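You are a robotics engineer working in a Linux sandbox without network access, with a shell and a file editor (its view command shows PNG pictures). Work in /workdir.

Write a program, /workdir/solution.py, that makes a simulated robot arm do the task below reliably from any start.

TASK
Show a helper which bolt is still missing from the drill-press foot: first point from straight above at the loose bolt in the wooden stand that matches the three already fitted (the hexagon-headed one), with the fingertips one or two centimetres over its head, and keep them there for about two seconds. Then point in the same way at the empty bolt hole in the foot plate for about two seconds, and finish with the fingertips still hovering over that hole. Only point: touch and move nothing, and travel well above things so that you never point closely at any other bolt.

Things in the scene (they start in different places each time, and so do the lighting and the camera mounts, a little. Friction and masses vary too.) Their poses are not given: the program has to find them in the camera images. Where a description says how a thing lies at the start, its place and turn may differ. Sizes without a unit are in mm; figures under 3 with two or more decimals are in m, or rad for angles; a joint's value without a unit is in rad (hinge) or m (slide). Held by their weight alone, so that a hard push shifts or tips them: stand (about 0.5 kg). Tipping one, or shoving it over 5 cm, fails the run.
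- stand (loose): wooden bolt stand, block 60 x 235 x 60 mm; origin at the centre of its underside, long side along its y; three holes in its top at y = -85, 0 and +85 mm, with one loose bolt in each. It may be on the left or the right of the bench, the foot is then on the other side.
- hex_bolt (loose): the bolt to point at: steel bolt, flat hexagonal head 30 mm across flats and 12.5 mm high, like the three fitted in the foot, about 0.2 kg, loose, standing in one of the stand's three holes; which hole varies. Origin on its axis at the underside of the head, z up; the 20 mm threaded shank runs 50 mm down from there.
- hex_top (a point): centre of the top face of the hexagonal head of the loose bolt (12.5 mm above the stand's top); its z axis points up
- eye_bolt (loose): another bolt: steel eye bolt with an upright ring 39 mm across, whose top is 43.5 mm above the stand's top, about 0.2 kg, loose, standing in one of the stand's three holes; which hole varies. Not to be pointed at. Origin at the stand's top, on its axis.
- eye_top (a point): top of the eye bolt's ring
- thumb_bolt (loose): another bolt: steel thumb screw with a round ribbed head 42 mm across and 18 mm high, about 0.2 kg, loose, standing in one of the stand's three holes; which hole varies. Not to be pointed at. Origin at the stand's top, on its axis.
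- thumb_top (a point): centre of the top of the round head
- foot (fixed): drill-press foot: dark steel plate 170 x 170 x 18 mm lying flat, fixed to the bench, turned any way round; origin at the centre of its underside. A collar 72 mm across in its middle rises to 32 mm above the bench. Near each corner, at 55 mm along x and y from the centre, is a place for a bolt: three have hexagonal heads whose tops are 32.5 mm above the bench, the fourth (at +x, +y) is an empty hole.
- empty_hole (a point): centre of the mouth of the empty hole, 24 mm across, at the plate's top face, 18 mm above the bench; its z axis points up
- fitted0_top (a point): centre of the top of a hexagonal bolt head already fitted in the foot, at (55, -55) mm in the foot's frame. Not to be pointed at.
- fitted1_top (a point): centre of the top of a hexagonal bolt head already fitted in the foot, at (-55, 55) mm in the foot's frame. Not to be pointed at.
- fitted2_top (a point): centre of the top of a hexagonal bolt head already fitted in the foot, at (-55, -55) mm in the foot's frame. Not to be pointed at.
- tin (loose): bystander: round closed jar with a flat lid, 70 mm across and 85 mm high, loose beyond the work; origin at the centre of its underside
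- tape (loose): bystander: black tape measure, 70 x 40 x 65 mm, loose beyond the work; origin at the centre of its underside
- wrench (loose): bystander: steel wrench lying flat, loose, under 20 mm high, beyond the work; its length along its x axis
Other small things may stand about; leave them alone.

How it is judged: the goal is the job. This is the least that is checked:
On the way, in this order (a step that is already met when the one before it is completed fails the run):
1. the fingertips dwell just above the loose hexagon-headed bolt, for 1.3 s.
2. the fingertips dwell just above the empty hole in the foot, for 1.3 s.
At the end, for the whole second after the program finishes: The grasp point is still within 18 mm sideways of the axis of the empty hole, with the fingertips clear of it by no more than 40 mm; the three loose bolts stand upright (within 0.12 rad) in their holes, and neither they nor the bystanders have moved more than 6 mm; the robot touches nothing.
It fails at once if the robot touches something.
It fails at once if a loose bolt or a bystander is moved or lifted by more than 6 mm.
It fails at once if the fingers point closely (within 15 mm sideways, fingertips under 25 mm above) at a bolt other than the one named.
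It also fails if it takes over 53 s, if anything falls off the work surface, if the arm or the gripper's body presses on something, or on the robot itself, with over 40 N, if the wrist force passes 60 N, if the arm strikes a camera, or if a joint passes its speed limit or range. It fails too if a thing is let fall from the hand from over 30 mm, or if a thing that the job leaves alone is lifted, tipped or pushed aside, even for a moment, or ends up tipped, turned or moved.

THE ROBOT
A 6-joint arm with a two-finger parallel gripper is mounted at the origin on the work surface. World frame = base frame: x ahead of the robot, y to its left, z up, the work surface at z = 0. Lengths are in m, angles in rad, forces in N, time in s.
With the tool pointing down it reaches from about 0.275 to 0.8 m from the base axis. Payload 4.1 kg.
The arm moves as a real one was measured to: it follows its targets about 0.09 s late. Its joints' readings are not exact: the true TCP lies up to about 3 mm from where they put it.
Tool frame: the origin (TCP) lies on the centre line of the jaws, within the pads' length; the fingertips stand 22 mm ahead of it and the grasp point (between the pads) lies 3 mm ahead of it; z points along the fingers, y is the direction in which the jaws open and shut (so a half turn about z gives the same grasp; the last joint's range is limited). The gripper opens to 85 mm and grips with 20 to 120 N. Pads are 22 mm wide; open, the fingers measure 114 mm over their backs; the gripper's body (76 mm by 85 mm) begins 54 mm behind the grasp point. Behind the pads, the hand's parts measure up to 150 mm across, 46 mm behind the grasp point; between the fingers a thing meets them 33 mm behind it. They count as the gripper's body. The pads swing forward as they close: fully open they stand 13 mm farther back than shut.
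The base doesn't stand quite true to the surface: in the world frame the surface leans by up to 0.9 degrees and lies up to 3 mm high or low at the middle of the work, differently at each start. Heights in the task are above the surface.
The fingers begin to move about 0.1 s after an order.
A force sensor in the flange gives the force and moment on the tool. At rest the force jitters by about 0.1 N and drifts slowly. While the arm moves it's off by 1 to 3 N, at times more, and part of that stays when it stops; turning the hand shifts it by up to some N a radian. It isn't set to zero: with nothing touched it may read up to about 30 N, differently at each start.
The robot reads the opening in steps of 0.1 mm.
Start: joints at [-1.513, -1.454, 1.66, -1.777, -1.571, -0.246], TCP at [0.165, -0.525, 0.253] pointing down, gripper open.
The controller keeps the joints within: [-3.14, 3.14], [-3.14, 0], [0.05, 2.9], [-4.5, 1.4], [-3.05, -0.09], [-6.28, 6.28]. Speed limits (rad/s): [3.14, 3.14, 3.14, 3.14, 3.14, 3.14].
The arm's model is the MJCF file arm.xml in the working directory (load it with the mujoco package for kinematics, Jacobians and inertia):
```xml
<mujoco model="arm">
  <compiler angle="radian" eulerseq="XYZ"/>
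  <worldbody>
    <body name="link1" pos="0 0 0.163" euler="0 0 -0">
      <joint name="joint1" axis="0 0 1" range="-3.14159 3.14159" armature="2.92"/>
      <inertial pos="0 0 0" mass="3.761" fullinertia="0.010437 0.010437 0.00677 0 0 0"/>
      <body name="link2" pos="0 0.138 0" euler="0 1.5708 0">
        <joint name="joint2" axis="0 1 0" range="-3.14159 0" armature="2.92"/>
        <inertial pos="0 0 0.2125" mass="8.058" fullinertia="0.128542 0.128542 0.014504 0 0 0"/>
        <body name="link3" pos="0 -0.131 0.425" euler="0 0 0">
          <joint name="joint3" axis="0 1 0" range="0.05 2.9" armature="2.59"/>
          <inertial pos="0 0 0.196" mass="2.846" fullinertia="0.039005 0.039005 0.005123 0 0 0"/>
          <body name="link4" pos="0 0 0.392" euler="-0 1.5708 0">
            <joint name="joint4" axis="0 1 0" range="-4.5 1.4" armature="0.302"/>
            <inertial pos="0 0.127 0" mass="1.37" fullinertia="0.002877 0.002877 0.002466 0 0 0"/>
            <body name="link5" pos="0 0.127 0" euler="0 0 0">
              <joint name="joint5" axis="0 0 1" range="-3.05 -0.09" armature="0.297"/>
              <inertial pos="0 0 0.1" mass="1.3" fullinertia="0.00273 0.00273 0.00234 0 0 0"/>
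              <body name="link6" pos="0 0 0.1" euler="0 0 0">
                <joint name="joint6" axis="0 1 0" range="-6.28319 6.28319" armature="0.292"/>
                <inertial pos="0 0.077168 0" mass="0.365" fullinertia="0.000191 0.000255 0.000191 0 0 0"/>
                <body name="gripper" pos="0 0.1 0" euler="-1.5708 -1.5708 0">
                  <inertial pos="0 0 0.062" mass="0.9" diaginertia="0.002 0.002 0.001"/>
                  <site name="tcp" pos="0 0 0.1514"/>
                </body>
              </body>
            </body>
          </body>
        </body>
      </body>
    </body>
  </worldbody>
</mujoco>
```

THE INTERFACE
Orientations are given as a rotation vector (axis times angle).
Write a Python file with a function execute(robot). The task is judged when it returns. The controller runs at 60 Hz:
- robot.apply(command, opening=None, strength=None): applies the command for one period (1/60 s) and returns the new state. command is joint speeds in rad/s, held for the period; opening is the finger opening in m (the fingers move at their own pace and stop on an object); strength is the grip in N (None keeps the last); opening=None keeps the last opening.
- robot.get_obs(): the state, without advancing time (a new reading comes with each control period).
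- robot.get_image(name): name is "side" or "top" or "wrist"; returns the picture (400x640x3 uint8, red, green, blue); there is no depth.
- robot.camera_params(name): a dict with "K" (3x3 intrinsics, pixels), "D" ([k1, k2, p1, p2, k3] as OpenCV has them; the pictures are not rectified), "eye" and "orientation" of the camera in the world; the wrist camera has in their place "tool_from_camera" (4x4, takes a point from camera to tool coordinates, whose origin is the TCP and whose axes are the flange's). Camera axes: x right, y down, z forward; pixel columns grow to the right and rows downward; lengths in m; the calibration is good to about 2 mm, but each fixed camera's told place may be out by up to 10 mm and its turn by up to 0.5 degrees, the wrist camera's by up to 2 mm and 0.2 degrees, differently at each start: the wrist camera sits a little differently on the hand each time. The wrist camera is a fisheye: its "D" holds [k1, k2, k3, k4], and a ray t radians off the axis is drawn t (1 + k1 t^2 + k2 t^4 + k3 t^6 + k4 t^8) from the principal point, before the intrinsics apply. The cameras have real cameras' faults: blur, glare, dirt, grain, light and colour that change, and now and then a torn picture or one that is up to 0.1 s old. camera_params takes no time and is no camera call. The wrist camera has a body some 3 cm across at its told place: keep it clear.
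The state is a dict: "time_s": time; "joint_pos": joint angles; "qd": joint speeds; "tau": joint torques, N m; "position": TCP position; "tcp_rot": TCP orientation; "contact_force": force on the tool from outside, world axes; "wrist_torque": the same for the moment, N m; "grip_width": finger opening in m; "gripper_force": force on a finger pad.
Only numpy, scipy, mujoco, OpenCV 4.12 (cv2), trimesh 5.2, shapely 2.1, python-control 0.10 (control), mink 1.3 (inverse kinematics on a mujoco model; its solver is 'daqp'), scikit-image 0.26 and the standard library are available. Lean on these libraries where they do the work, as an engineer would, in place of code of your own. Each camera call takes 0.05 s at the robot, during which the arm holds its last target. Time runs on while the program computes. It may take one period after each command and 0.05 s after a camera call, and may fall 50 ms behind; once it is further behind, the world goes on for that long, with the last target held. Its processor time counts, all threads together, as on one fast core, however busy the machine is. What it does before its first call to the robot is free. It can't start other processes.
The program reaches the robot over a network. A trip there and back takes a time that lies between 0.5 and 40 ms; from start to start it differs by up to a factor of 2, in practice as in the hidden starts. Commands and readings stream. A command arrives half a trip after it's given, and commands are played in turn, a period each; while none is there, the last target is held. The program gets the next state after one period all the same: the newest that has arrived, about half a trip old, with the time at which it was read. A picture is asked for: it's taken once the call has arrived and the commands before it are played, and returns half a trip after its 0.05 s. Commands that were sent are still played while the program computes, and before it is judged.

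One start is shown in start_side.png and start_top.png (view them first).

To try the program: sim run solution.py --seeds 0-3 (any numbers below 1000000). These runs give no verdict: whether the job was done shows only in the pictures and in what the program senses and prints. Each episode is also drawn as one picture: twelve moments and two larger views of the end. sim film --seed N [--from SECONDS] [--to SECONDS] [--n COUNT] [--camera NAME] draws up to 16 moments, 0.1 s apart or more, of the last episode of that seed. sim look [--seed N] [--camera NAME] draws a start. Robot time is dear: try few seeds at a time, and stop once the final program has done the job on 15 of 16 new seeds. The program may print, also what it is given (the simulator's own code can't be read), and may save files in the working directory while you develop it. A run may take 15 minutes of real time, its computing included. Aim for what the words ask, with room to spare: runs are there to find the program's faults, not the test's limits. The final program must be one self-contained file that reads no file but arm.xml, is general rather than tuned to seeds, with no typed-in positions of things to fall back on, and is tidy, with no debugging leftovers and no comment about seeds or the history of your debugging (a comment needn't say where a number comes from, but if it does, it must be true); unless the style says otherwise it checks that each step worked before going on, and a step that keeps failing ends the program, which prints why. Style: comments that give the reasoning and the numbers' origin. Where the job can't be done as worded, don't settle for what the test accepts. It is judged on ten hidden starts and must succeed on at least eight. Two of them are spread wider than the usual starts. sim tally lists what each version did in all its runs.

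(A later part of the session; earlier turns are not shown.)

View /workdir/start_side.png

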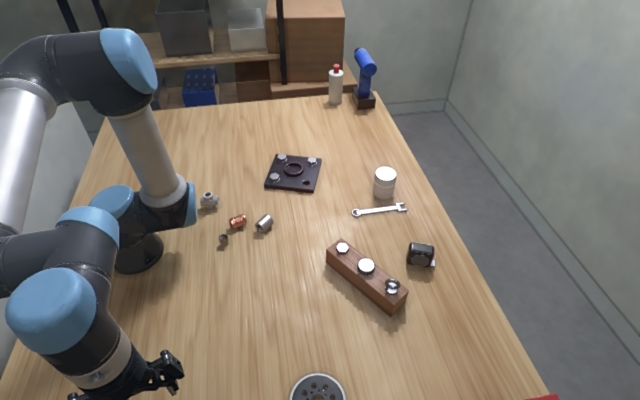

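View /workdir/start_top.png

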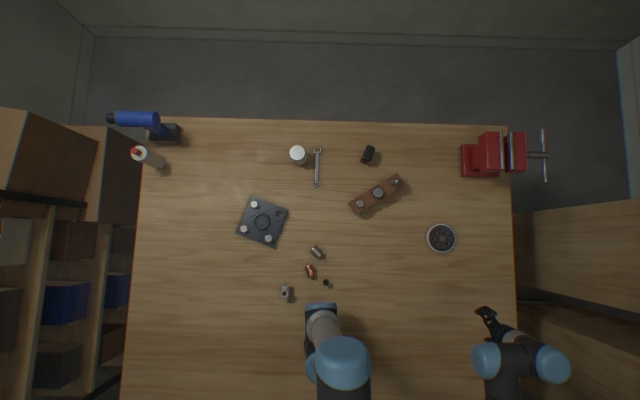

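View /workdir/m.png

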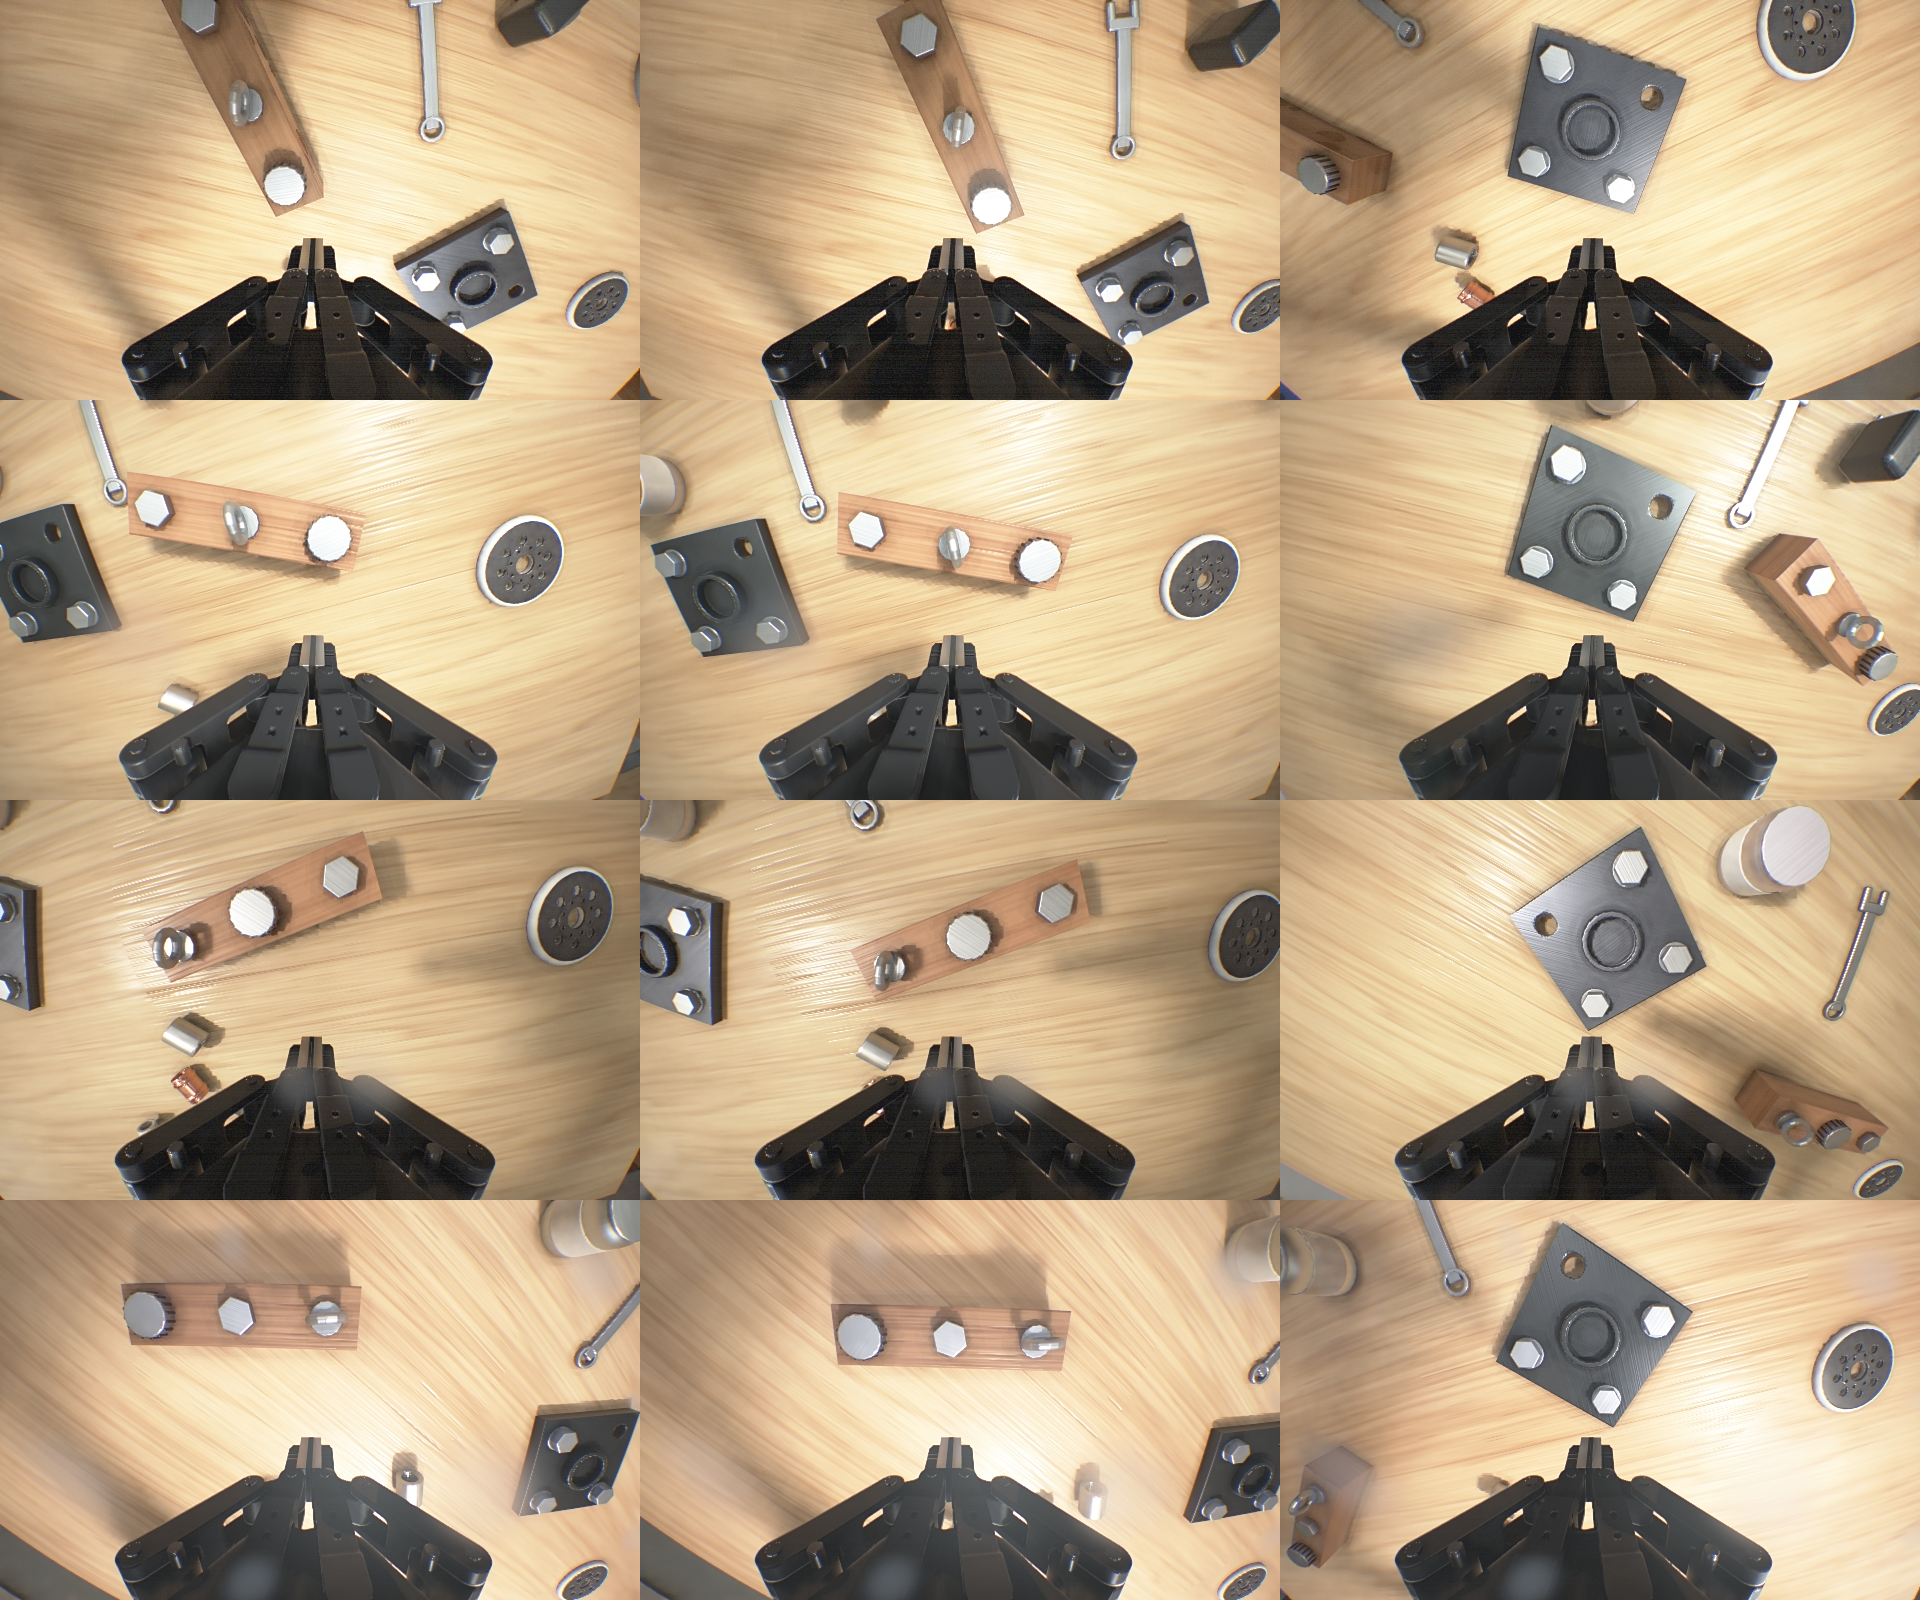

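```bash
cd /workdir; cat > solution.py <<'E'
"""Point at the loose hexagon-headed bolt, then at the empty hole in the drill-press foot.

1. The top camera (about 4 mm a pixel) finds the stand and the foot roughly.
2. The wrist camera (about 1 mm a pixel) looks at each from three places. Fitting the known
   outlines to all three pictures tells the bolts apart and measures height as well as place.
   Height has to be measured: the bench's lean and offset and the arm's own error can add up
   to about 1 cm, the whole width of the band in which the fingertips are to hover.
3. The shut fingers come straight down over each target, dwell, and travel high in between.

Lengths are in m, angles in rad. A pose is (x, y, z, yaw) of the centre of a level face.
"""
from typing import Callable, NamedTuple

import cv2
import mink
import mujoco
import numpy as np
from scipy.interpolate import CubicSpline
from scipy.optimize import minimize
from scipy.spatial.transform import Rotation

# Sizes, from the task's description.
STAND_HALF = np.array([0.060, 0.235]) / 2
STAND_TOP = 0.060
STAND_HOLES = np.array([[0.0, -0.085], [0.0, 0.0], [0.0, 0.085]])
HEX_FLATS, HEX_HEIGHT = 0.030, 0.0125
THUMB_ACROSS, THUMB_HEIGHT = 0.042, 0.018
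FOOT_HALF = np.array([0.170, 0.170]) / 2
FOOT_TOP = 0.018
CORNERS = np.array([[1, 1], [-1, 1], [-1, -1], [1, -1]])
FOOT_PLACES = 0.055 * CORNERS
FITTED_HEIGHT = 0.0325 - FOOT_TOP
HOLE_ACROSS = 0.024
TIP_AHEAD = 0.022          # shut fingertips ahead of the TCP
REACH = (0.275, 0.80)      # from the base axis, with the tool pointing down
PERIOD = 1 / 60
TIME_LIMIT = 53.0

# Choices.
HOVER = 0.015              # the middle of "one or two centimetres"
DWELL = 2.0                # "about two seconds"
TRAVEL_Z = 0.175           # fingertips 7 cm over the eye bolt (103.5 mm), the tallest bolt
ENTRY_Z = 0.23             # the first swing crosses unmeasured clutter: keep the start's height
TRAVEL_SPEED = 0.45        # m/s at the peak
APPROACH_SPEED = 0.15      # m/s at the peak; a gesture slow enough for a helper to follow
JOINT_SPEED = 1.5          # rad/s, under half the limit
TOUCH_FORCE = 10.0         # N, well over the 1 to 3 N by which motion upsets the sensor
POINTING_TIME = 18.0       # s kept back for the two gestures
SURVEY_TIME = 8.0          # s allowed for one look at one thing


class StepFailed(Exception):
    """A step's check did not pass; the message says why."""


def require(condition, why):
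    if not condition:
        raise StepFailed(why)


def turn(angle):
    c, s = np.cos(angle), np.sin(angle)
    return np.array([[c, -s], [s, c]])


def bearing(point):
    return np.arctan2(point[1], point[0])


def offset(pose, xy, rise):
    """The pose that lies at xy in the frame of `pose` and `rise` above it."""
    return pose + [*(turn(pose[3]) @ xy), rise, 0.0]


# ---------------------------------------------------------------------------------- motion

class Arm:
    """Moves the shut fingertips along straight lines, always pointing straight down.

    A heading is the direction of the tool's x axis, the side that the wrist camera is on.
    """

    def __init__(self, robot):
        self.kinematics = mink.Configuration(mujoco.MjModel.from_xml_path("arm.xml"))
        self.task = mink.FrameTask("tcp", "site", position_cost=1.0, orientation_cost=0.3)
        self.robot = robot
        self.state = robot.get_obs()
        # The controller sums the commanded speeds into a target; this is a copy of that sum.
        self.target = np.array(self.state["joint_pos"], float)

    def tool(self, joints):
        self.kinematics.update(joints)
        return self.kinematics.get_transform_frame_to_world("tcp", "site").as_matrix()

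    def tip_and_heading(self, joints):
        tool = self.tool(joints)
        return tool[:3, 3] + TIP_AHEAD * tool[:3, 2], bearing(tool[:3, 0])

    def joints_for(self, tip, heading, guess):
        down = mink.SO3.from_rpy_radians(np.pi, 0.0, heading)
        self.task.set_target(mink.SE3.from_rotation_and_translation(down, tip + [0, 0, TIP_AHEAD]))
        self.kinematics.update(guess)
        for _ in range(30):
            if np.abs(self.task.compute_error(self.kinematics)).max() < 5e-5:
                return self.kinematics.q
            change = mink.solve_ik(self.kinematics, [self.task], 1.0, "daqp", damping=1e-6)
            self.kinematics.integrate_inplace(change, 1.0)
        raise StepFailed(f"{tip.round(3)} is out of reach")

    def step(self, joints):
        self.state = self.robot.apply((joints - self.target) / PERIOD, opening=0.0, strength=20.0)
        self.target = joints

    def hold(self, seconds):
        for _ in range(round(seconds / PERIOD)):
            self.step(self.target)

    def line(self, tip, heading, speed):
        """Joint targets, one a period, for a straight minimum-jerk move."""
        tip0, heading0 = self.tip_and_heading(self.target)
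        knots = np.linspace(0, 1, 9)
        joints = [self.target]
        for k in knots[1:]:
            joints.append(self.joints_for(tip0 + k * (tip - tip0),
                                          heading0 + k * (heading - heading0), joints[-1]))
        path = CubicSpline(knots, joints)
        # A minimum-jerk move peaks at 15/8 of its mean speed; the floor keeps short ones gentle.
        duration = max(0.6, 15 / 8 * max(np.linalg.norm(tip - tip0) / speed,
                                         np.abs(path(knots, 1)).max() / JOINT_SPEED))
        t = np.linspace(0, 1, int(duration / PERIOD) + 2)[1:]
        return path(10 * t**3 - 15 * t**4 + 6 * t**5)

    def move(self, tip, heading, speed=TRAVEL_SPEED, guarded=False):
        """Go there and check the arrival. A guarded move backs out if it feels a touch."""
        tip = np.asarray(tip, float)
        targets = self.line(tip, heading, speed)
        unloaded = np.array(self.state["contact_force"])  # the sensor has no zero of its own
        for i, joints in enumerate(targets):
            self.step(joints)
            if guarded and np.linalg.norm(self.state["contact_force"] - unloaded) > TOUCH_FORCE:
                for back in targets[i::-1]:
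                    self.step(back)
                raise StepFailed("felt a touch on the way down, and backed out")
        for _ in range(5):
            self.hold(0.2)  # the arm follows 0.09 s late, and the network adds up to 0.04 s
            if np.linalg.norm(self.tip_and_heading(self.state["joint_pos"])[0] - tip) < 0.001:
                return
        raise StepFailed(f"the fingertips did not settle at {tip.round(3)}")


# --------------------------------------------------------------------------------- cameras

class View:
    """A picture, and where it was taken from."""

    def __init__(self, frames, params, rotation, eye, fisheye):
        # The median drops a torn frame and calms the grain. With logarithms a difference is a
        # ratio, the same in bright and dim light; the 10 keeps grain in the blacks small.
        self.image = np.log(np.median(frames, axis=0).astype(np.float32) + 10.0)
        self.K, self.D = np.asarray(params["K"], float), np.asarray(params["D"], float)
        self.rotation, self.eye = rotation, eye
        self.lens = cv2.fisheye if fisheye else cv2

    def project(self, points):
        local = ((points - self.eye) @ self.rotation).reshape(-1, 1, 3)
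        pixels = self.lens.projectPoints(local, np.zeros(3), np.zeros(3), self.K, self.D)[0]
        return pixels.reshape(points.shape[:-1] + (2,)).astype(np.float32)

    def sample(self, points):
        """Log colours seen at world points of shape (rows, columns, 3)."""
        return cv2.remap(self.image, self.project(points), None, cv2.INTER_LINEAR,
                         borderMode=cv2.BORDER_REPLICATE)


def top_view(robot):
    params = robot.camera_params("top")
    frames = [robot.get_image("top") for _ in range(5)]
    rotation = Rotation.from_rotvec(params["orientation"]).as_matrix()
    return View(frames, params, rotation, np.asarray(params["eye"]), fisheye=False)


def wrist_view(arm, camera_xy, heading):
    """Put the wrist camera over a place, at travel height, and take a picture at rest."""
    params = arm.robot.camera_params("wrist")
    mount = np.asarray(params["tool_from_camera"])
    # Pointing down, the tool's y axis is to the right of its heading.
    arm.move([*(camera_xy - turn(heading) @ (mount[:2, 3] * [1, -1])), TRAVEL_Z], heading)
    arm.hold(0.1)  # a picture may be this old
    camera = arm.tool(arm.state["joint_pos"]) @ mount
    frames = [arm.robot.get_image("wrist") for _ in range(3)]
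    return View(frames, params, camera[:3, :3], camera[:3, 3], fisheye=True)


# ------------------------------------------------------------------- rough search, by colour

def level_grid(centre, half, step):
    """World points on a level grid about `centre`, reaching `half` = (x, y) each way."""
    nx, ny = np.round(np.asarray(half) / step).astype(int)
    x, y = np.mgrid[-nx:nx + 1, -ny:ny + 1] * step
    return np.dstack([x, y, np.zeros_like(x)]) + centre


def contrast(channel, more, less):
    """For every placement of two masks, the mean under one minus the mean under the other."""
    kernel = (more / more.sum() - less / less.sum()).astype(np.float32)
    return cv2.filter2D(channel, -1, kernel, borderType=cv2.BORDER_REPLICATE)


def foot_cues(plan, u, v):
    """Along all four sides the bench is lighter and warmer than the steel.

    Warmth (red over blue) counts double, since glare can make the steel as light as the wood.
    """
    woodiness = plan[..., 0] + 2 * (plan[..., 0] - plan[..., 2])
    half = FOOT_HALF[0]
    return [contrast(woodiness, (abs(out - half - 0.008) < 0.006) & (abs(along) < half),
                     (abs(out - half + 0.008) < 0.006) & (abs(along) < half))
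            for out, along in ((u, v), (-u, v), (v, u), (-v, u))]


def stand_cues(plan, u, v):
    """The stand's wood is redder than the bench on all four sides and than its three bolts."""
    redness = plan[..., 0] - plan[..., 1]
    outside = np.maximum(abs(u) - STAND_HALF[0], abs(v) - STAND_HALF[1])
    from_holes = [np.hypot(u - x, v - y) for x, y in STAND_HOLES]
    wood = (outside < -0.002) & (np.min(from_holes, axis=0) > THUMB_ACROSS / 2)
    bench = (outside > 0.004) & (outside < 0.030)
    sides = (u > 0, u < 0, v > STAND_HOLES[2, 1], v < STAND_HOLES[0, 1])
    return ([contrast(redness, wood, bench & side) for side in sides]
            + [contrast(redness, wood & (d < 0.045), d < 0.013) for d in from_holes])


def search(view, thing, centre, half, skip=()):
    """The pose within `half` of `centre`, and not near any in `skip`, that best shows the cues."""
    step = 0.004   # a pixel of the top camera
    margin = 0.15  # half the stand's length and its rim of bench
    points = level_grid([*centre, thing.top], np.add(half, margin), step)
    plan = view.sample(points)
    template = level_grid(np.zeros(3), (margin, margin), step)[..., :2]
    yaws = np.arange(0, thing.symmetry, np.radians(5))
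    scores = []
    for yaw in yaws:
        cues = thing.cues(plan, *np.moveaxis(template @ turn(yaw), -1, 0))
        # The weakest cue counts most, so that one strong edge cannot pass for the whole thing.
        scores.append(np.min(cues, axis=0) + 0.5 * np.mean(cues, axis=0))
    xy = points[..., :2]
    radius = np.linalg.norm(xy, axis=-1)
    # A thing's centre may lie beyond the reach by as much as its target lies off that centre.
    allowed = (radius > REACH[0]) & (radius < REACH[1] + STAND_HOLES.max())
    allowed &= (abs(xy - centre) <= half).all(axis=-1)
    for pose in skip:
        allowed &= np.linalg.norm(xy - pose[:2], axis=-1) > 0.06
    scores = np.where(allowed, scores, -np.inf)
    k, i, j = np.unravel_index(scores.argmax(), scores.shape)
    return np.array([*points[i, j], yaws[k]])


# --------------------------------------------------------------------- fine fit, by outline
# An outline is (points, unit normals) in a level plane, as complex numbers x + iy.

def polygon(corners, per_side):
    sides = np.roll(corners, -1) - corners
    along = np.linspace(0.1, 0.9, per_side)  # blur rounds the corners off
    points = corners[:, None] + sides[:, None] * along
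    return points.ravel(), np.repeat(-1j * sides / abs(sides), per_side)


def circle(across):
    normals = np.exp(2j * np.pi * np.arange(30) / 30)
    return across / 2 * normals, normals


HEXAGON = polygon(HEX_FLATS / np.sqrt(3) * np.exp(1j * np.pi / 3 * np.arange(6)), 5)


def support(views, outline, poses, span=0.001):
    """For each pose, how well the pictures show an edge all along the outline: 1 at best.

    Colours are compared `span` to either side of each point. Change across the outline counts
    for it and change along it against, so mere texture scores about 0. Each point's score
    saturates, reaching a half at a step of 0.2 in log colour, so that no glint can dominate.
    """
    poses = np.atleast_2d(poses)
    points, normals = outline
    probes = (points + span * normals * np.array([[1], [-1], [1j], [-1j]])).ravel()
    xy = probes * np.exp(1j * poses[:, 3:])
    world = np.dstack([xy.real, xy.imag, np.zeros(xy.shape)]) + poses[:, None, :3]
    colours = np.array([view.sample(world) for view in views])
    colours = colours.reshape(len(views), len(poses), 4, -1, 3)
    across = np.linalg.norm(colours[:, :, 0] - colours[:, :, 1], axis=-1)
    along = np.linalg.norm(colours[:, :, 2] - colours[:, :, 3], axis=-1)
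    return ((across - along) / (across + along + 0.2)).mean(axis=(0, 2))


def fit(views, outline, pose, spans=(0.002, 0.001)):
    """The best supported pose near `pose`, and its support. Wide spans catch, narrow ones fix."""
    size = abs(outline[0]).max()
    for span in spans:
        # Steps that each shift the outline in the pictures by roughly one span.
        unit = span * np.array([1, 1, 2, 1 / size])
        result = minimize(lambda x: -support(views, outline, pose + x * unit, span)[0],
                          np.zeros(4), method="Nelder-Mead",
                          options={"initial_simplex": np.eye(5, 4, -1), "xatol": 0.05,
                                   "fatol": 1e-3, "maxfev": 200})
        pose = pose + result.x * unit
    return pose, -result.fun


def fit_hexagon(views, pose):
    """The best hexagon near `pose`, and how hexagonal the thing there is.

    That is the support lost by turning the hexagon through 30 degrees: about none for anything
    round, such as the eye bolt's collar, which is nearly as wide as the hexagon.
    """
    starts = pose + np.outer(np.radians(np.arange(0, 60, 5)), [0, 0, 0, 1])
    pose, score = fit(views, HEXAGON, starts[support(views, HEXAGON, starts, 0.002).argmax()])
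    return pose, score - support(views, HEXAGON, pose + [0, 0, 0, np.pi / 6])[0]


def agreed(name, seen, expected):
    """The mean of two estimates of a point, if they are close enough to trust it.

    With under 6 mm between them, the mean is within 3 mm of both: inside the 5 mm that HOVER
    leaves each way, even with the wrist camera 2 mm from its told place.
    """
    gap = np.linalg.norm(seen[:3] - expected[:3])
    require(gap < 0.006, f"two estimates of {name} are {1000 * gap:.0f} mm apart")
    return (seen[:3] + expected[:3]) / 2


def find_hex_top(views, stand):
    """The top of the one clearly hexagonal head in the stand."""
    places = [offset(stand, xy, HEX_HEIGHT) for xy in STAND_HOLES]
    heads, hexagonal = zip(*(fit_hexagon(views, place) for place in places))
    _, second, best = np.argsort(hexagonal)
    print("how hexagonal the stand's bolts are:", np.round(hexagonal, 2))
    require(hexagonal[best] - hexagonal[second] > CLEAR_LEAD, "no one head is clearly hexagonal")
    return agreed("the hexagonal head", heads[best], places[best])


def find_empty_hole(views, foot):
    """The mouth of the hole: the one place with no hexagon, which must also best show a rim."""
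    places = np.array([offset(foot, xy, 0.0) for xy in FOOT_PLACES])
    heads, hexagonal = zip(*(fit_hexagon(views, place + [0, 0, FITTED_HEIGHT, 0])
                             for place in places))
    empty, second = np.argsort(hexagonal)[:2]
    print("how hexagonal the foot's places are:", np.round(hexagonal, 2))
    require(hexagonal[second] - hexagonal[empty] > CLEAR_LEAD, "no one place is clearly empty")
    rims = support(views, circle(HOLE_ACROSS), places, 0.002)
    require(rims.argmax() == empty, "the place with no bolt shows no hole")
    # The three heads give a second estimate: the hole completes their square.
    left, opposite, right = (heads[(empty + k) % 4] for k in (1, 2, 3))
    fourth = left + right - opposite
    fourth[2] = np.median([left[2], opposite[2], right[2]]) - FITTED_HEIGHT
    return agreed("the empty hole", fourth, places[empty])


# --------------------------------------------------------------------------------- the job

class Thing(NamedTuple):
    name: str
    half: np.ndarray       # half the sides of its top face
    top: float             # that face's height above the bench
    symmetry: float        # the turn after which its outline looks the same
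    cues: Callable
    find_target: Callable


STAND = Thing("stand", STAND_HALF, STAND_TOP, np.pi, stand_cues, find_hex_top)
FOOT = Thing("foot", FOOT_HALF, FOOT_TOP, np.pi / 2, foot_cues, find_empty_hole)
CLEAR_LEAD = 0.1
OUTLINE_SEEN = 0.25


def square_heading(thing, pose):
    """The heading square to the thing's (long) side that is nearest to straight outward."""
    return pose[3] + thing.symmetry * np.round((bearing(pose) - pose[3]) / thing.symmetry)


def measure(views, thing, rough):
    """The thing's target point, from three wrist pictures of it."""
    # The top camera's 10 mm and 0.5 degrees make up to 2 cm at the bench; search twice that.
    pose = search(views[1], thing, rough[:2], (0.04, 0.04))
    outline = polygon((CORNERS * thing.half) @ [1, 1j], 16)
    pose, score = fit(views, outline, pose, spans=(0.004, 0.002, 0.001))
    require(score > OUTLINE_SEEN, f"its outline does not show (support {score:.2f})")
    # The bench's lean and offset and the arm's and camera's errors come to less than this.
    require(abs(pose[2] - thing.top) < 0.018, f"its top cannot be {1000 * pose[2]:.0f} mm high")
    return thing.find_target(views, pose)


def survey(arm, thing, rough):
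    """Look at a thing from three places in a row, and return its target point."""
    square = square_heading(thing, rough)
    # 7 cm each way gives ample parallax, yet the camera stays over the top face, so that the
    # sides are hidden and their lower edges cannot be taken for the outline.
    shift = turn(square) @ [0.0, 0.07]
    # Further tries turn the hand, which moves dirt on the lens and the hand's shadow.
    for twist in (0.0, 0.4, -0.4):
        require(arm.state["time_s"] < TIME_LIMIT - POINTING_TIME - SURVEY_TIME,
                f"no time is left to look at the {thing.name}")
        nearer = 1 if shift @ (arm.state["position"][:2] - rough[:2]) > 0 else -1
        views = [wrist_view(arm, rough[:2] + k * shift, square + twist)
                 for k in (nearer, 0, -nearer)]
        try:
            return measure(views, thing, rough)
        except StepFailed as why:
            print(f"looking at the {thing.name}: {why}")
    raise StepFailed(f"could not make out the {thing.name} in three tries")


def point_at(arm, name, target, heading):
    """Come straight down from travel height, and dwell with the fingertips over the target."""
    arm.move([*target[:2], TRAVEL_Z], heading)
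    # Shut, the fingers make one pointer, and its length is the one that TIP_AHEAD assumes.
    require(arm.state["grip_width"] < 0.003, "the fingers did not shut")
    arm.move(target + [0, 0, HOVER], heading, APPROACH_SPEED, guarded=True)
    print(f"{arm.state['time_s']:.1f} s: pointing at {name} at {target.round(4)}")
    arm.hold(DWELL)


def show_missing_bolt(robot):
    arm = Arm(robot)
    overview = top_view(robot)
    # The window is the bench ahead of the robot; search() keeps to the part within reach.
    stand, foot = (search(overview, thing, (0.55, 0.0), (0.30, 0.55)) for thing in (STAND, FOOT))

    # The foot first, so that the looking ends over the stand, where the pointing begins.
    arm.move([*(0.85 * foot[:2]), ENTRY_Z], square_heading(FOOT, foot))
    hole = survey(arm, FOOT, foot)
    bolt = survey(arm, STAND, stand)

    heading = square_heading(STAND, stand)
    point_at(arm, "the hexagon-headed bolt", bolt, heading)
    arm.move([*bolt[:2], TRAVEL_Z], heading)
    point_at(arm, "the empty hole", hole, bearing(hole))


def execute(robot):
    cv2.setNumThreads(1)  # the time of all threads is counted, so more of them gain nothing
    try:
        show_missing_bolt(robot)
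    except StepFailed as why:
        print(f"stopped: {why}")
E
cat > t2.py <<'E'
import solution as S, pickle,glob,time,numpy as np,cv2
from solution import *
cv2.setNumThreads(1)
of=S.fit; log=[]
def f(views,o,p,**k):
    r=of(views,o,p,**k); log.append((o,r[0])); print('   fit',len(o[0]),(r[0][:3]*1000).round(1),'moved',((r[0]-p)[:3]*1000).round(1),round(r[1],2)); return r
S.fit=f
rows=[]
for fn in sorted(glob.glob('data/s_*')):
    d=pickle.load(open(fn,'rb')); row=[]
    for th in (STAND,FOOT):
        p,vs=d[th.name]; V=[]
        for T,ims in (vs[0],vs[1],vs[3]):
            C=T@d['wp']['tool_from_camera']; V.append(View(ims,d['wp'],C[:3,:3],C[:3,3],True))
        t=time.process_time(); log.clear()
        try: print(fn,th.name,measure(V,th,p).round(4),time.process_time()-t)
        except StepFailed as e: print('FAIL',e)
        im=cv2.resize(vs[1][1][0],None,fx=3,fy=3,interpolation=cv2.INTER_CUBIC)
        for o,q in log:
            xy=o[0]*np.exp(1j*q[3])
            for u in V[1].project(np.c_[xy.real,xy.imag,0*xy.real]+q[:3]): cv2.circle(im,tuple((u*3+1).round().astype(int)),1,(0,255,0),-1)
        row.append(im[:720,540:1340])
    rows.append(np.vstack(row))
cv2.imwrite('m.png',cv2.resize(np.hstack(rows)[...,::-1],None,fx=.62,fy=.62,interpolation=cv2.INTER_AREA))
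E
python t2.py
```

View /workdir/m.png

```text
   fit 64 [607.3 134.6  55.6] moved [-2.7 -1.4 -4.4] 0.37
   fit 30 [674.9 185.8  68. ] moved [-0.4  0.1 -0.1] 0.54
   fit 30 [607.6 134.7  65.9] moved [ 0.3  0.1 -2.2] 0.25
   fit 30 [543.2  83.1  70.6] moved [ 3.9 -0.5  2.5] 0.18
how hexagonal the stand's bolts are: [0.37 0.04 0.05]
data/s_3923469.pkl stand [0.6751 0.1857 0.068 ] 0.38631856200000003
   fit 64 [ 441.  -217.    16.5] moved [-1.  -1.  -1.5] 0.44
   fit 30 [ 438.  -136.4   26.4] moved [-1.5  2.8 -4.7] 0.56
   fit 30 [ 360.5 -215.6   29.3] moved [-2.7  2.8 -1.7] 0.51
   fit 30 [ 440.3 -291.1   28.6] moved [-2.3  3.6 -2.4] 0.14
   fit 30 [ 516.4 -213.4   29.4] moved [-2.4  2.1 -1.6] 0.65
how hexagonal the foot's places are: [0.39 0.33 0.04 0.46]
data/s_3923469.pkl foot [ 0.4407 -0.2937  0.0157] 0.1952928650000001
   fit 64 [ 587.1 -173.9   59.1] moved [ 5.1 -1.9 -0.9] 0.37
   fit 30 [624.1 -98.2  71. ] moved [-0.8 -0.4 -0.7] 0.66
   fit 30 [ 586.5 -173.9   65.3] moved [-0.6  0.  -6.3] 0.29
   fit 30 [ 552.5 -248.7   74.6] moved [3.3 1.3 3. ] 0.17
how hexagonal the stand's bolts are: [0.49 0.05 0.05]
data/s_3977199.pkl stand [ 0.6245 -0.098   0.0713] 0.42679997699999994
   fit 64 [606.1 143.   22. ] moved [ 0.1 -1.   4. ] 0.5
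   fit 30 [558.9 204.9  35. ] moved [-0.5 -0.3 -1.5] 0.58
   fit 30 [542.7  95.7  34.2] moved [-1.3 -0.6 -2.3] 0.63
   fit 30 [650.7  82.4  25. ] moved [ -2.2   1.6 -11.5] 0.21
   fit 30 [667.9 188.9  35.3] moved [-0.4 -0.8 -1.2] 0.62
how hexagonal the foot's places are: [0.41 0.43 0.05 0.41]
data/s_3977199.pkl foot [0.6523 0.0802 0.0213] 0.21830737600000027
   fit 64 [ 508.5 -114.3   61.9] moved [2.5 1.7 1.9] 0.31
   fit 30 [ 521.9 -197.9   73.7] moved [-1.7  0.  -0.7] 0.6
   fit 30 [ 511.4 -117.7   75.6] moved [ 2.9 -3.4  1.2] 0.17
   fit 30 [492.4 -29.7  70.9] moved [-1.   0.9 -3.5] 0.27
how hexagonal the stand's bolts are: [0.44 0.02 0.08]
data/s_4122925.pkl stand [ 0.5227 -0.1979  0.0741] 0.42650926600000005
   fit 64 [566.7 297.4  20.6] moved [ 0.7 -2.6  2.6] 0.53
   fit 30 [545.9 370.7  37.9] moved [ 0.1 -1.6  2.8] 0.19
   fit 30 [492.2 277.2  34.1] moved [ 0.4  0.9 -1. ] 0.61
   fit 30 [587.  222.4  34.3] moved [-0.8 -0.1 -0.8] 0.6
   fit 30 [641.4 318.2  36. ] moved [-0.2 -0.2  0.9] 0.64
how hexagonal the foot's places are: [0.1  0.42 0.44 0.46]
data/s_4122925.pkl foot [0.5462 0.3727 0.0202] 0.19312179500000015
   fit 64 [421.6 348.9  60.4] moved [-0.4  0.9  0.4] 0.43
   fit 30 [472.8 280.4  65.3] moved [-0.7 -1.1 -7.6] 0.29
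   fit 30 [420.4 348.2  71.7] moved [-1.2 -0.7 -1.2] 0.62
   fit 30 [372.5 415.7  70. ] moved [ 2.8 -0.6 -2.9] 0.17
how hexagonal the stand's bolts are: [0.08 0.45 0.04]
data/s_4331725.pkl stand [0.421  0.3485 0.0723] 0.41043792199999984
   fit 64 [ 571.  -154.3   18.9] moved [-3.   1.7  0.9] 0.56
   fit 30 [573.8 -77.6  32.7] moved [ 0.3 -1.  -0.7] 0.61
   fit 30 [ 494.4 -152.9   34.3] moved [ 1.1 -1.   0.9] 0.59
   fit 30 [ 568.4 -232.9   33.4] moved [-0.1 -0.8  0. ] 0.6
   fit 30 [ 649.1 -155.8   32.1] moved [ 0.3  1.  -1.3] 0.12
how hexagonal the foot's places are: [0.44 0.39 0.42 0.08]
data/s_4331725.pkl foot [ 0.6483 -0.1572  0.0189] 0.20311544099999956
```

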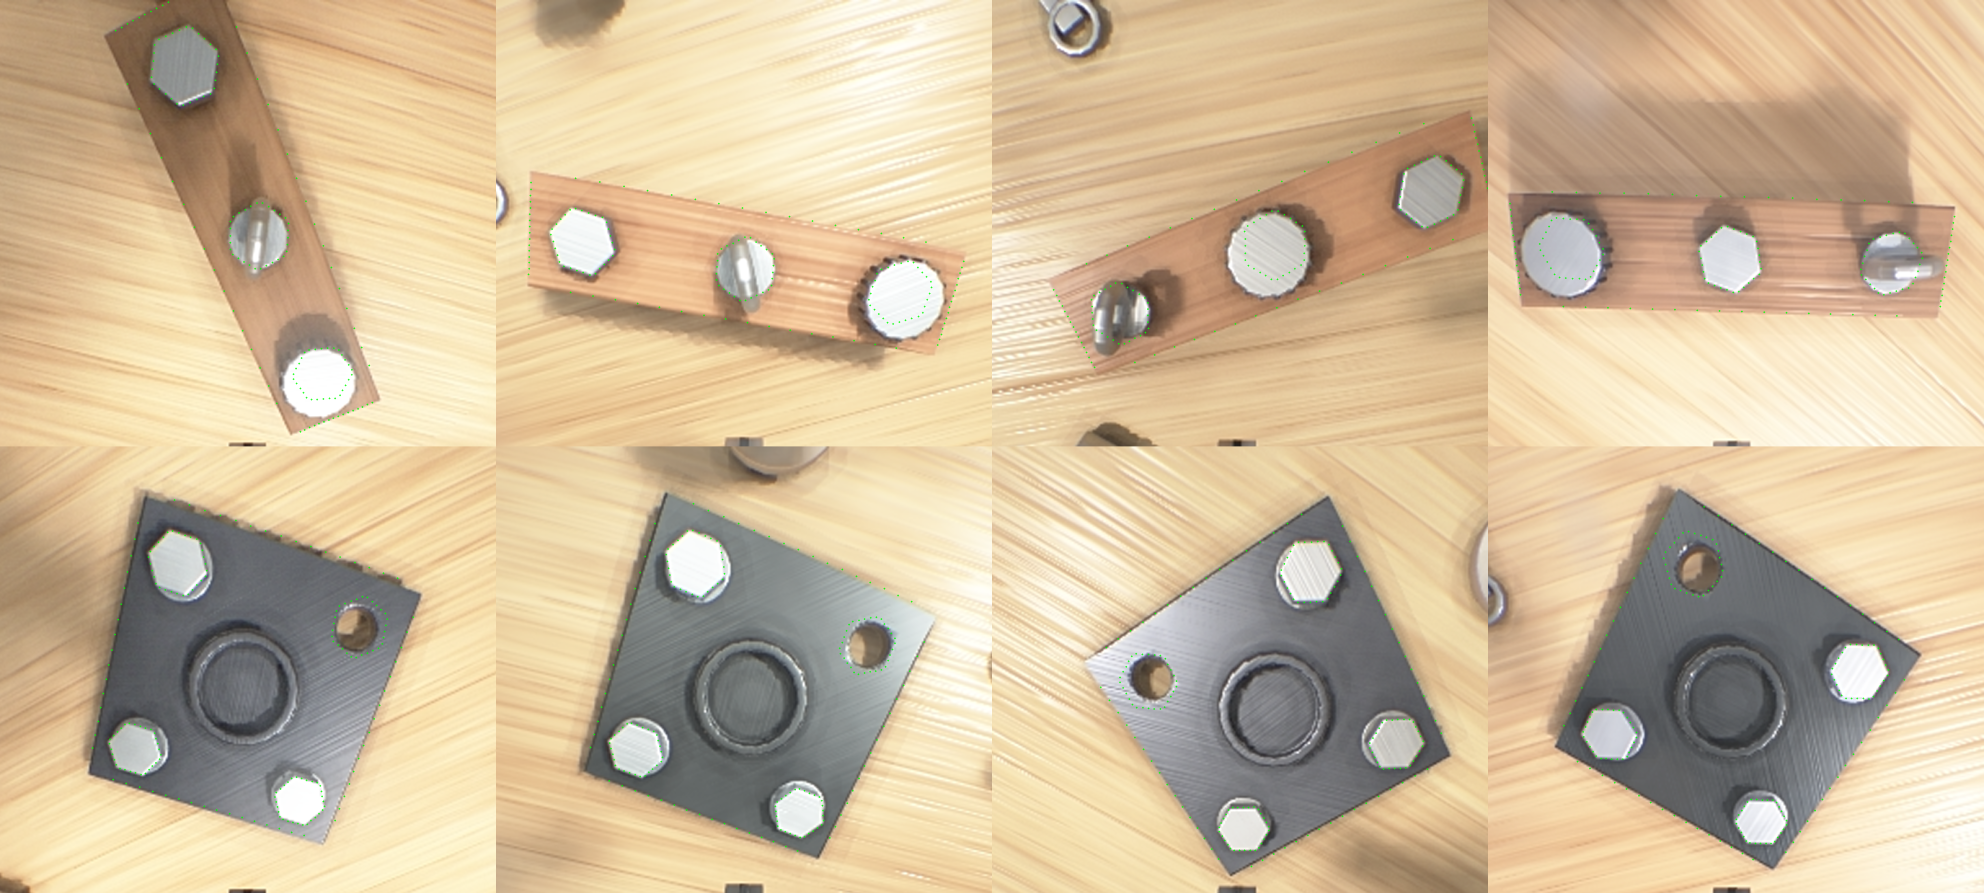

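```bash
cd /workdir; python - <<'E'
s=open('solution.py').read()
def rep(a,b):
    global s
    assert s.count(a)==1,a
    s=s.replace(a,b)
def between(a,b,new):
    global s
    i=s.index(a); j=s.index(b,i)
    s=s[:i]+new+s[j:]
rep('''ENTRY_Z = 0.23             # the first swing crosses unmeasured clutter: keep the start's height
''','')
rep('''POINTING_TIME = 18.0       # s kept back for the two gestures
SURVEY_TIME = 8.0          # s allowed for one look at one thing
''','''POINTING_TIME = 15.0       # s kept back for the two gestures
SURVEY_TIME = 7.0          # s allowed for one look at one thing

# Thresholds on the score of support(), at about half of what true fits reach in wrist pictures.
OUTLINE_SEEN = 0.15        # the stand's and the foot's outlines score 0.3 to 0.6
CLEAR_LEAD = 0.15          # a hexagon's hexagonality is about 0.4, anything else's about 0.1
''')
rep('''def require(condition, why):''','''class NotThere(StepFailed):
    """The wrist camera does not find the thing where the top camera suggested."""


def require(condition, why):''')
rep('Moves the shut fingertips along straight lines, always','Moves the shut fingertips about, always')
between('    def line(','        path = Cubic','''    def plan(self, tip, heading, speed):
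        """Joint targets, one a period, for a minimum-jerk move.

        Radius, bearing and height change evenly: a move across the bench swings round the base
        instead of cutting in close to it, while a move up or down is straight.
        """
        tip0, heading0 = self.tip_and_heading(self.target)
        ends = [[np.hypot(*p[:2]), bearing(p), p[2], h]
                for p, h in ((tip0, heading0), (tip, heading))]
        knots = np.linspace(0, 1, 9)
        joints = [self.target]
        for radius, angle, z, h in np.linspace(*ends, len(knots))[1:]:
            joints.append(self.joints_for(np.append(turn(angle) @ [radius, 0], z), h, joints[-1]))
''')
rep('self.line(tip','self.plan(tip')
rep('''    arm.move([*(camera_xy - turn(heading) @ (mount[:2, 3] * [1, -1])), TRAVEL_Z], heading)
''','''    xy = camera_xy - turn(heading) @ (mount[:2, 3] * [1, -1])
    # Any nearby viewpoint serves as well, so stay 2 cm inside the reach.
    xy *= np.clip(np.hypot(*xy), REACH[0] + 0.02, REACH[1] - 0.02) / np.hypot(*xy)
    arm.move([*xy, TRAVEL_Z], heading)
''')
between('def fit_hexagon','# ----------------------------------------------------------------------------'+'----- the job','''def fit_hexagon(views, pose):
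    """The best hexagon near `pose`, and the hexagonality of what is there.

    That is the support lost by turning the hexagon through 30 degrees: about none for anything
    round, such as the eye bolt's collar, which is nearly as wide as the hexagon.
    """
    # `pose` comes from a large outline, which a shadow's edge can pull a few mm aside.
    shifts = np.linspace(-0.006, 0.006, 5)
    starts = pose + list(product(shifts, shifts, [0.0], np.radians(np.arange(0, 60, 10))))
    pose, score = fit(views, HEXAGON, starts[support(views, HEXAGON, starts, 0.002).argmax()])
    return pose, score - support(views, HEXAGON, pose + [0, 0, 0, np.pi / 6])[0]


def cross_check(name, first, second):
    """Two separate estimates of a point must agree to about half of HOVER."""
    gap = np.linalg.norm(first[:3] - second[:3])
    require(gap < 0.008, f"two estimates of {name} are {1000 * gap:.0f} mm apart")


def find_hex_top(views, stand):
    """The top of the one clearly hexagonal head in the stand."""
    places = [offset(stand, xy, HEX_HEIGHT) for xy in STAND_HOLES]
    heads, hexagonality = zip(*(fit_hexagon(views, place) for place in places))
    _, second, best = np.argsort(hexagonality)
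    require(hexagonality[best] - hexagonality[second] > CLEAR_LEAD,
            f"no one head is clearly hexagonal: {np.round(hexagonality, 2)}")
    cross_check("the hexagonal head", heads[best], places[best])
    return heads[best][:3]


def find_empty_hole(views, foot):
    """The mouth of the hole: the corner that the three fitted heads leave open."""
    places = [offset(foot, xy, FITTED_HEIGHT) for xy in FOOT_PLACES]
    heads, hexagonality = zip(*(fit_hexagon(views, place) for place in places))
    empty, second = np.argsort(hexagonality)[:2]
    require(hexagonality[second] - hexagonality[empty] > CLEAR_LEAD,
            f"no one place is clearly empty: {np.round(hexagonality, 2)}")
    # Bright heads on dark steel are the sharpest marks, and completing their square in 3-D
    # allows for the bench's lean. The hole's own rim, which is fainter, confirms the result.
    left, opposite, right = (heads[(empty + k) % 4] for k in (1, 2, 3))
    mouth = left + right - opposite - [0, 0, FITTED_HEIGHT, 0]
    rim, score = fit(views, circle(HOLE_ACROSS), mouth)
    require(score > OUTLINE_SEEN, f"the place with no bolt shows no hole (support {score:.2f})")
    cross_check("the empty hole", mouth, rim)
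    return mouth[:3]


''')
rep('''CLEAR_LEAD = 0.1
OUTLINE_SEEN = 0.25
''','')
rep('from typing','from itertools import product\nfrom typing')
rep('THUMB_ACROSS, THUMB_HEIGHT = 0.042, 0.018','THUMB_ACROSS = 0.042')
rep('''    require(score > OUTLINE_SEEN, f"its outline does not show (support {score:.2f})")
''','''    if score < OUTLINE_SEEN:
        raise NotThere(f"its outline does not show (support {score:.2f})")
''')
rep('''def search(view, thing, centre, half, skip=()):
    """The pose within `half` of `centre`, and not near any in `skip`, that best shows the cues."""
''','''def search(view, thing, centre=(0.53, 0.0), half=(0.32, 0.58), skip=()):
    """The pose within `half` of `centre`, and not near any in `skip`, that best shows the cues.

    The default window is the bench ahead of the robot.
    """
''')
between('def survey','def point_at','''def look(arm, thing, rough, twist):
    """Three wrist pictures from a row of places along the thing, the nearest first."""
    square = square_heading(thing, rough)
    # 7 cm each way gives ample parallax, yet the camera stays over the top face, so that the
    # sides are hidden and their lower edges cannot be taken for the outline.
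    shift = turn(square) @ [0.0, 0.07]
    if shift @ (arm.state["position"][:2] - rough[:2]) < 0:
        shift = -shift
    return [wrist_view(arm, rough[:2] + k * shift, square + twist) for k in (1, 0, -1)]


def locate(arm, overview, thing):
    """The thing's target point, and a heading square to the thing."""
    rough = search(overview, thing)
    # Further tries turn the hand, which moves dirt on the lens and the hand's shadow.
    wrong = []
    for twist in (0.0, 0.4, -0.4, 0.2):
        require(arm.state["time_s"] < TIME_LIMIT - POINTING_TIME - SURVEY_TIME,
                f"no time is left to look at the {thing.name}")
        views = look(arm, thing, rough, twist)
        try:
            return measure(views, thing, rough), square_heading(thing, rough)
        except StepFailed as why:
            print(f"looking at the {thing.name}: {why}")
            if isinstance(why, NotThere):
                wrong.append(rough)
                rough = search(overview, thing, skip=wrong)
    raise StepFailed(f"could not make out the {thing.name} in four tries")


''')
between('''    overview = top_view''','    point_at(arm, "the hexagon','''    overview = top_view(robot)  # taken before moving, while the arm hides none of the work

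    # Swing in over the clutter at the side without losing any of the start's height.
    start, _ = arm.tip_and_heading(arm.target)
    arm.move([np.hypot(*start[:2]), 0.0, start[2]], heading=0.0)

    # The foot first, so that the looking ends over the stand, where the pointing begins.
    hole, _ = locate(arm, overview, FOOT)
    bolt, heading = locate(arm, overview, STAND)

''')
open('solution.py','w').write(s)
E
python t2.py | grep -v "fit 64"
cat > tail.py <<'E'

import pickle
_LOG={'looks':[],'hover':[]}
_fh=fit_hexagon; _hx=[]
def fit_hexagon(v,p):
    r=_fh(v,p); _hx.append(round(float(r[1]),2)); return r
_fit=fit; _sc=[]
def fit(v,o,p,**k):
    r=_fit(v,o,p,**k)
    if o is not HEXAGON: _sc.append(round(float(r[1]),2))
    return r
_cc=cross_check
def cross_check(n,a,b):
    print('  ',n,'hex',_hx,'outline',_sc,'diff',((a-b)[:3]*1000).round(1)); _hx.clear(); _sc.clear(); _cc(n,a,b)
_m=measure
def measure(v,t,r):
    _LOG['looks'].append((t.name,r,[((np.exp(x.image)-10).round().astype(np.uint8),x.rotation,x.eye) for x in v])); return _m(v,t,r)
_pa=point_at
def point_at(arm,n,t,h):
    _pa(arm,n,t,h); _LOG['hover'].append((t,arm.tool(arm.state['joint_pos']),arm.robot.get_image('wrist'),arm.robot.get_image('side')))
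_ex=execute
def execute(robot):
    _ex(robot); _LOG['P']={n:robot.camera_params(n) for n in('wrist','side','top')}
    k=int(_LOG['P']['top']['eye'][0]*1e7); print(k); pickle.dump(_LOG,open(f'data/r_{k}.pkl','wb'))
E
cat solution.py tail.py > dev.py; sim run dev.py --seeds 2,21,44,56
```

```text
   fit 30 [675.8 186.7  66.3] moved [ 0.5  1.  -1.8] 0.53
   fit 30 [607.6 134.7  65.9] moved [ 0.3  0.1 -2.2] 0.25
   fit 30 [542.6  84.9  70.6] moved [0.3 1.3 2.5] 0.16
data/s_3923469.pkl stand [0.6758 0.1867 0.0663] 0.40254928599999995
   fit 30 [ 437.9 -136.8   27.5] moved [ 1.4  2.5 -3.5] 0.56
   fit 30 [ 360.3 -215.8   27.2] moved [ 0.1 -0.4 -3.9] 0.52
   fit 30 [ 441.5 -291.6   16.4] moved [  1.9   0.2 -14.6] 0.16
   fit 30 [ 516.4 -213.4   29.4] moved [ 0.6 -0.9 -1.7] 0.65
   fit 30 [ 438.7 -292.2   15.2] moved [-0.1  0.3  0.7] 0.43
data/s_3923469.pkl foot [ 0.4388 -0.2925  0.0145] 0.22763375200000002
   fit 30 [624.1 -98.2  71. ] moved [-0.8 -0.4 -0.7] 0.66
   fit 30 [ 586.5 -173.9   65.3] moved [-0.6  0.  -6.3] 0.29
   fit 30 [ 547.6 -245.4   74.1] moved [-1.6  1.6  2.5] 0.21
data/s_3977199.pkl stand [ 0.6241 -0.0982  0.071 ] 0.3826858930000001
   fit 30 [558.9 204.9  35. ] moved [-0.5 -0.3 -1.5] 0.58
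   fit 30 [542.7  95.7  34.2] moved [-1.3 -0.6 -2.3] 0.63
   fit 30 [652.1  81.6  19.5] moved [  2.2  -2.3 -17. ] 0.21
   fit 30 [667.9 188.9  35.3] moved [-0.4 -0.8 -1.2] 0.62
   fit 30 [650.7  79.5  20.4] moved [-1.  -0.1  0.4] 0.42
data/s_3977199.pkl foot [0.6517 0.0796 0.02  ] 0.22101801499999985
   fit 30 [ 521.9 -197.9   73.8] moved [ 1.3  0.1 -0.6] 0.6
   fit 30 [ 505.7 -119.7   76.8] moved [0.2 0.6 2.4] 0.18
   fit 30 [493.7 -34.4  74.1] moved [ 0.2 -0.8 -0.3] 0.24
data/s_4122925.pkl stand [ 0.5219 -0.1979  0.0738] 0.3928027789999997
   fit 30 [544.4 371.5  25.5] moved [-1.3  2.2 -9.6] 0.21
   fit 30 [492.2 277.2  34.1] moved [ 0.4  0.9 -1. ] 0.61
   fit 30 [587.  222.4  34.3] moved [-0.8 -0.1 -0.8] 0.6
   fit 30 [641.4 318.2  36. ] moved [-0.2 -0.2  0.9] 0.64
   fit 30 [546.2 372.4  23. ] moved [-0.5 -0.6  1.6] 0.43
data/s_4122925.pkl foot [0.5467 0.3731 0.0214] 0.2389628789999998
   fit 30 [470.7 284.   73.3] moved [ 0.3 -0.5  0.4] 0.25
   fit 30 [420.4 348.2  71.7] moved [-1.2 -0.7 -1.3] 0.63
   fit 30 [372.8 413.2  76.5] moved [-0.  -0.   3.6] 0.18
data/s_4331725.pkl stand [0.4204 0.3482 0.0717] 0.3986608269999996
   fit 30 [573.8 -77.6  32.7] moved [ 0.3 -1.  -0.7] 0.61
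   fit 30 [ 494.4 -152.9   34.3] moved [ 1.1 -1.   0.9] 0.59
   fit 30 [ 568.4 -232.9   33.4] moved [-0.1 -0.8  0. ] 0.6
   fit 30 [ 649.8 -157.4   16.9] moved [  4.   -0.5 -16.5] 0.19
   fit 30 [ 647.8 -157.5   20.1] moved [-0.   0.1  2.8] 0.3
data/s_4331725.pkl foot [ 0.6478 -0.1576  0.0174] 0.23747959900000026
seed 2: ran (24.94 s, 2.12 s of it while the program computed)
  peaks (forces smoothed over 0.04 s; joint_speed as a share of its limit): {'wrist_N': 1.92, 'joint_speed': 0.47}
  printed:
       the empty hole hex [0.39, 0.44, 0.04, 0.39] outline [0.59, 0.24] diff [-0.3 -1.2 -2. ]
       the hexagonal head hex [0.04, 0.39, 0.06] outline [0.33] diff [-0.2 -0.3 -2.1]
    15.0 s: pointing at the hexagon-headed bolt at [0.566  0.1511 0.0713]
    21.5 s: pointing at the empty hole at [ 0.5413 -0.1827  0.0158]
    4044114
seed 21: ran (25.59 s, 2.12 s of it while the program computed)
  peaks (forces smoothed over 0.04 s; joint_speed as a share of its limit): {'wrist_N': 1.6, 'joint_speed': 0.46}
  printed:
       the empty hole hex [0.42, 0.43, 0.02, 0.47] outline [0.52, 0.42] diff [-0.1 -0.3 -0.9]
       the hexagonal head hex [0.38, 0.06, 0.03] outline [0.32] diff [ 1.   0.8 -4.2]
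    15.0 s: pointing at the hexagon-headed bolt at [0.6611 0.216  0.0697]
    22.2 s: pointing at the empty hole at [ 0.5639 -0.2746  0.022 ]
    4430573
seed 44: ran (26.61 s, 2.32 s of it while the program computed)
  peaks (forces smoothed over 0.04 s; joint_speed as a share of its limit): {'wrist_N': 1.7, 'joint_speed': 0.46}
  printed:
       the empty hole hex [0.44, 0.42, 0.35, 0.04] outline [0.56, 0.3] diff [-1.  -0.   0.4]
       the hexagonal head hex [0.08, 0.11, 0.47] outline [0.41] diff [-1.7  1.1 -5.1]
    15.5 s: pointing at the hexagon-headed bolt at [0.4073 0.3165 0.0638]
    23.2 s: pointing at the empty hole at [ 0.5944 -0.2914  0.0217]
    4152402
seed 56: ran (25.43 s, 2.25 s of it while the program computed)
  peaks (forces smoothed over 0.04 s; joint_speed as a share of its limit): {'wrist_N': 2.22, 'joint_speed': 0.45}
  printed:
       the empty hole hex [0.35, 0.35, 0.38, 0.03] outline [0.54, 0.33] diff [ 0.9 -0.3  0.9]
       the hexagonal head hex [0.46, 0.05, 0.06] outline [0.43] diff [-0.7  0.1 -1.5]
    15.3 s: pointing at the hexagon-headed bolt at [0.5156 0.1634 0.0694]
    22.0 s: pointing at the empty hole at [ 0.6522 -0.2217  0.0221]
    4332802
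seed 2 drawn, picture: /workdir/pics/film_10_2.png
seed 21 drawn, picture: /workdir/pics/film_10_21.png
seed 44 drawn, picture: /workdir/pics/film_10_44.png
seed 56 drawn, picture: /workdir/pics/film_10_56.png
4 run
```

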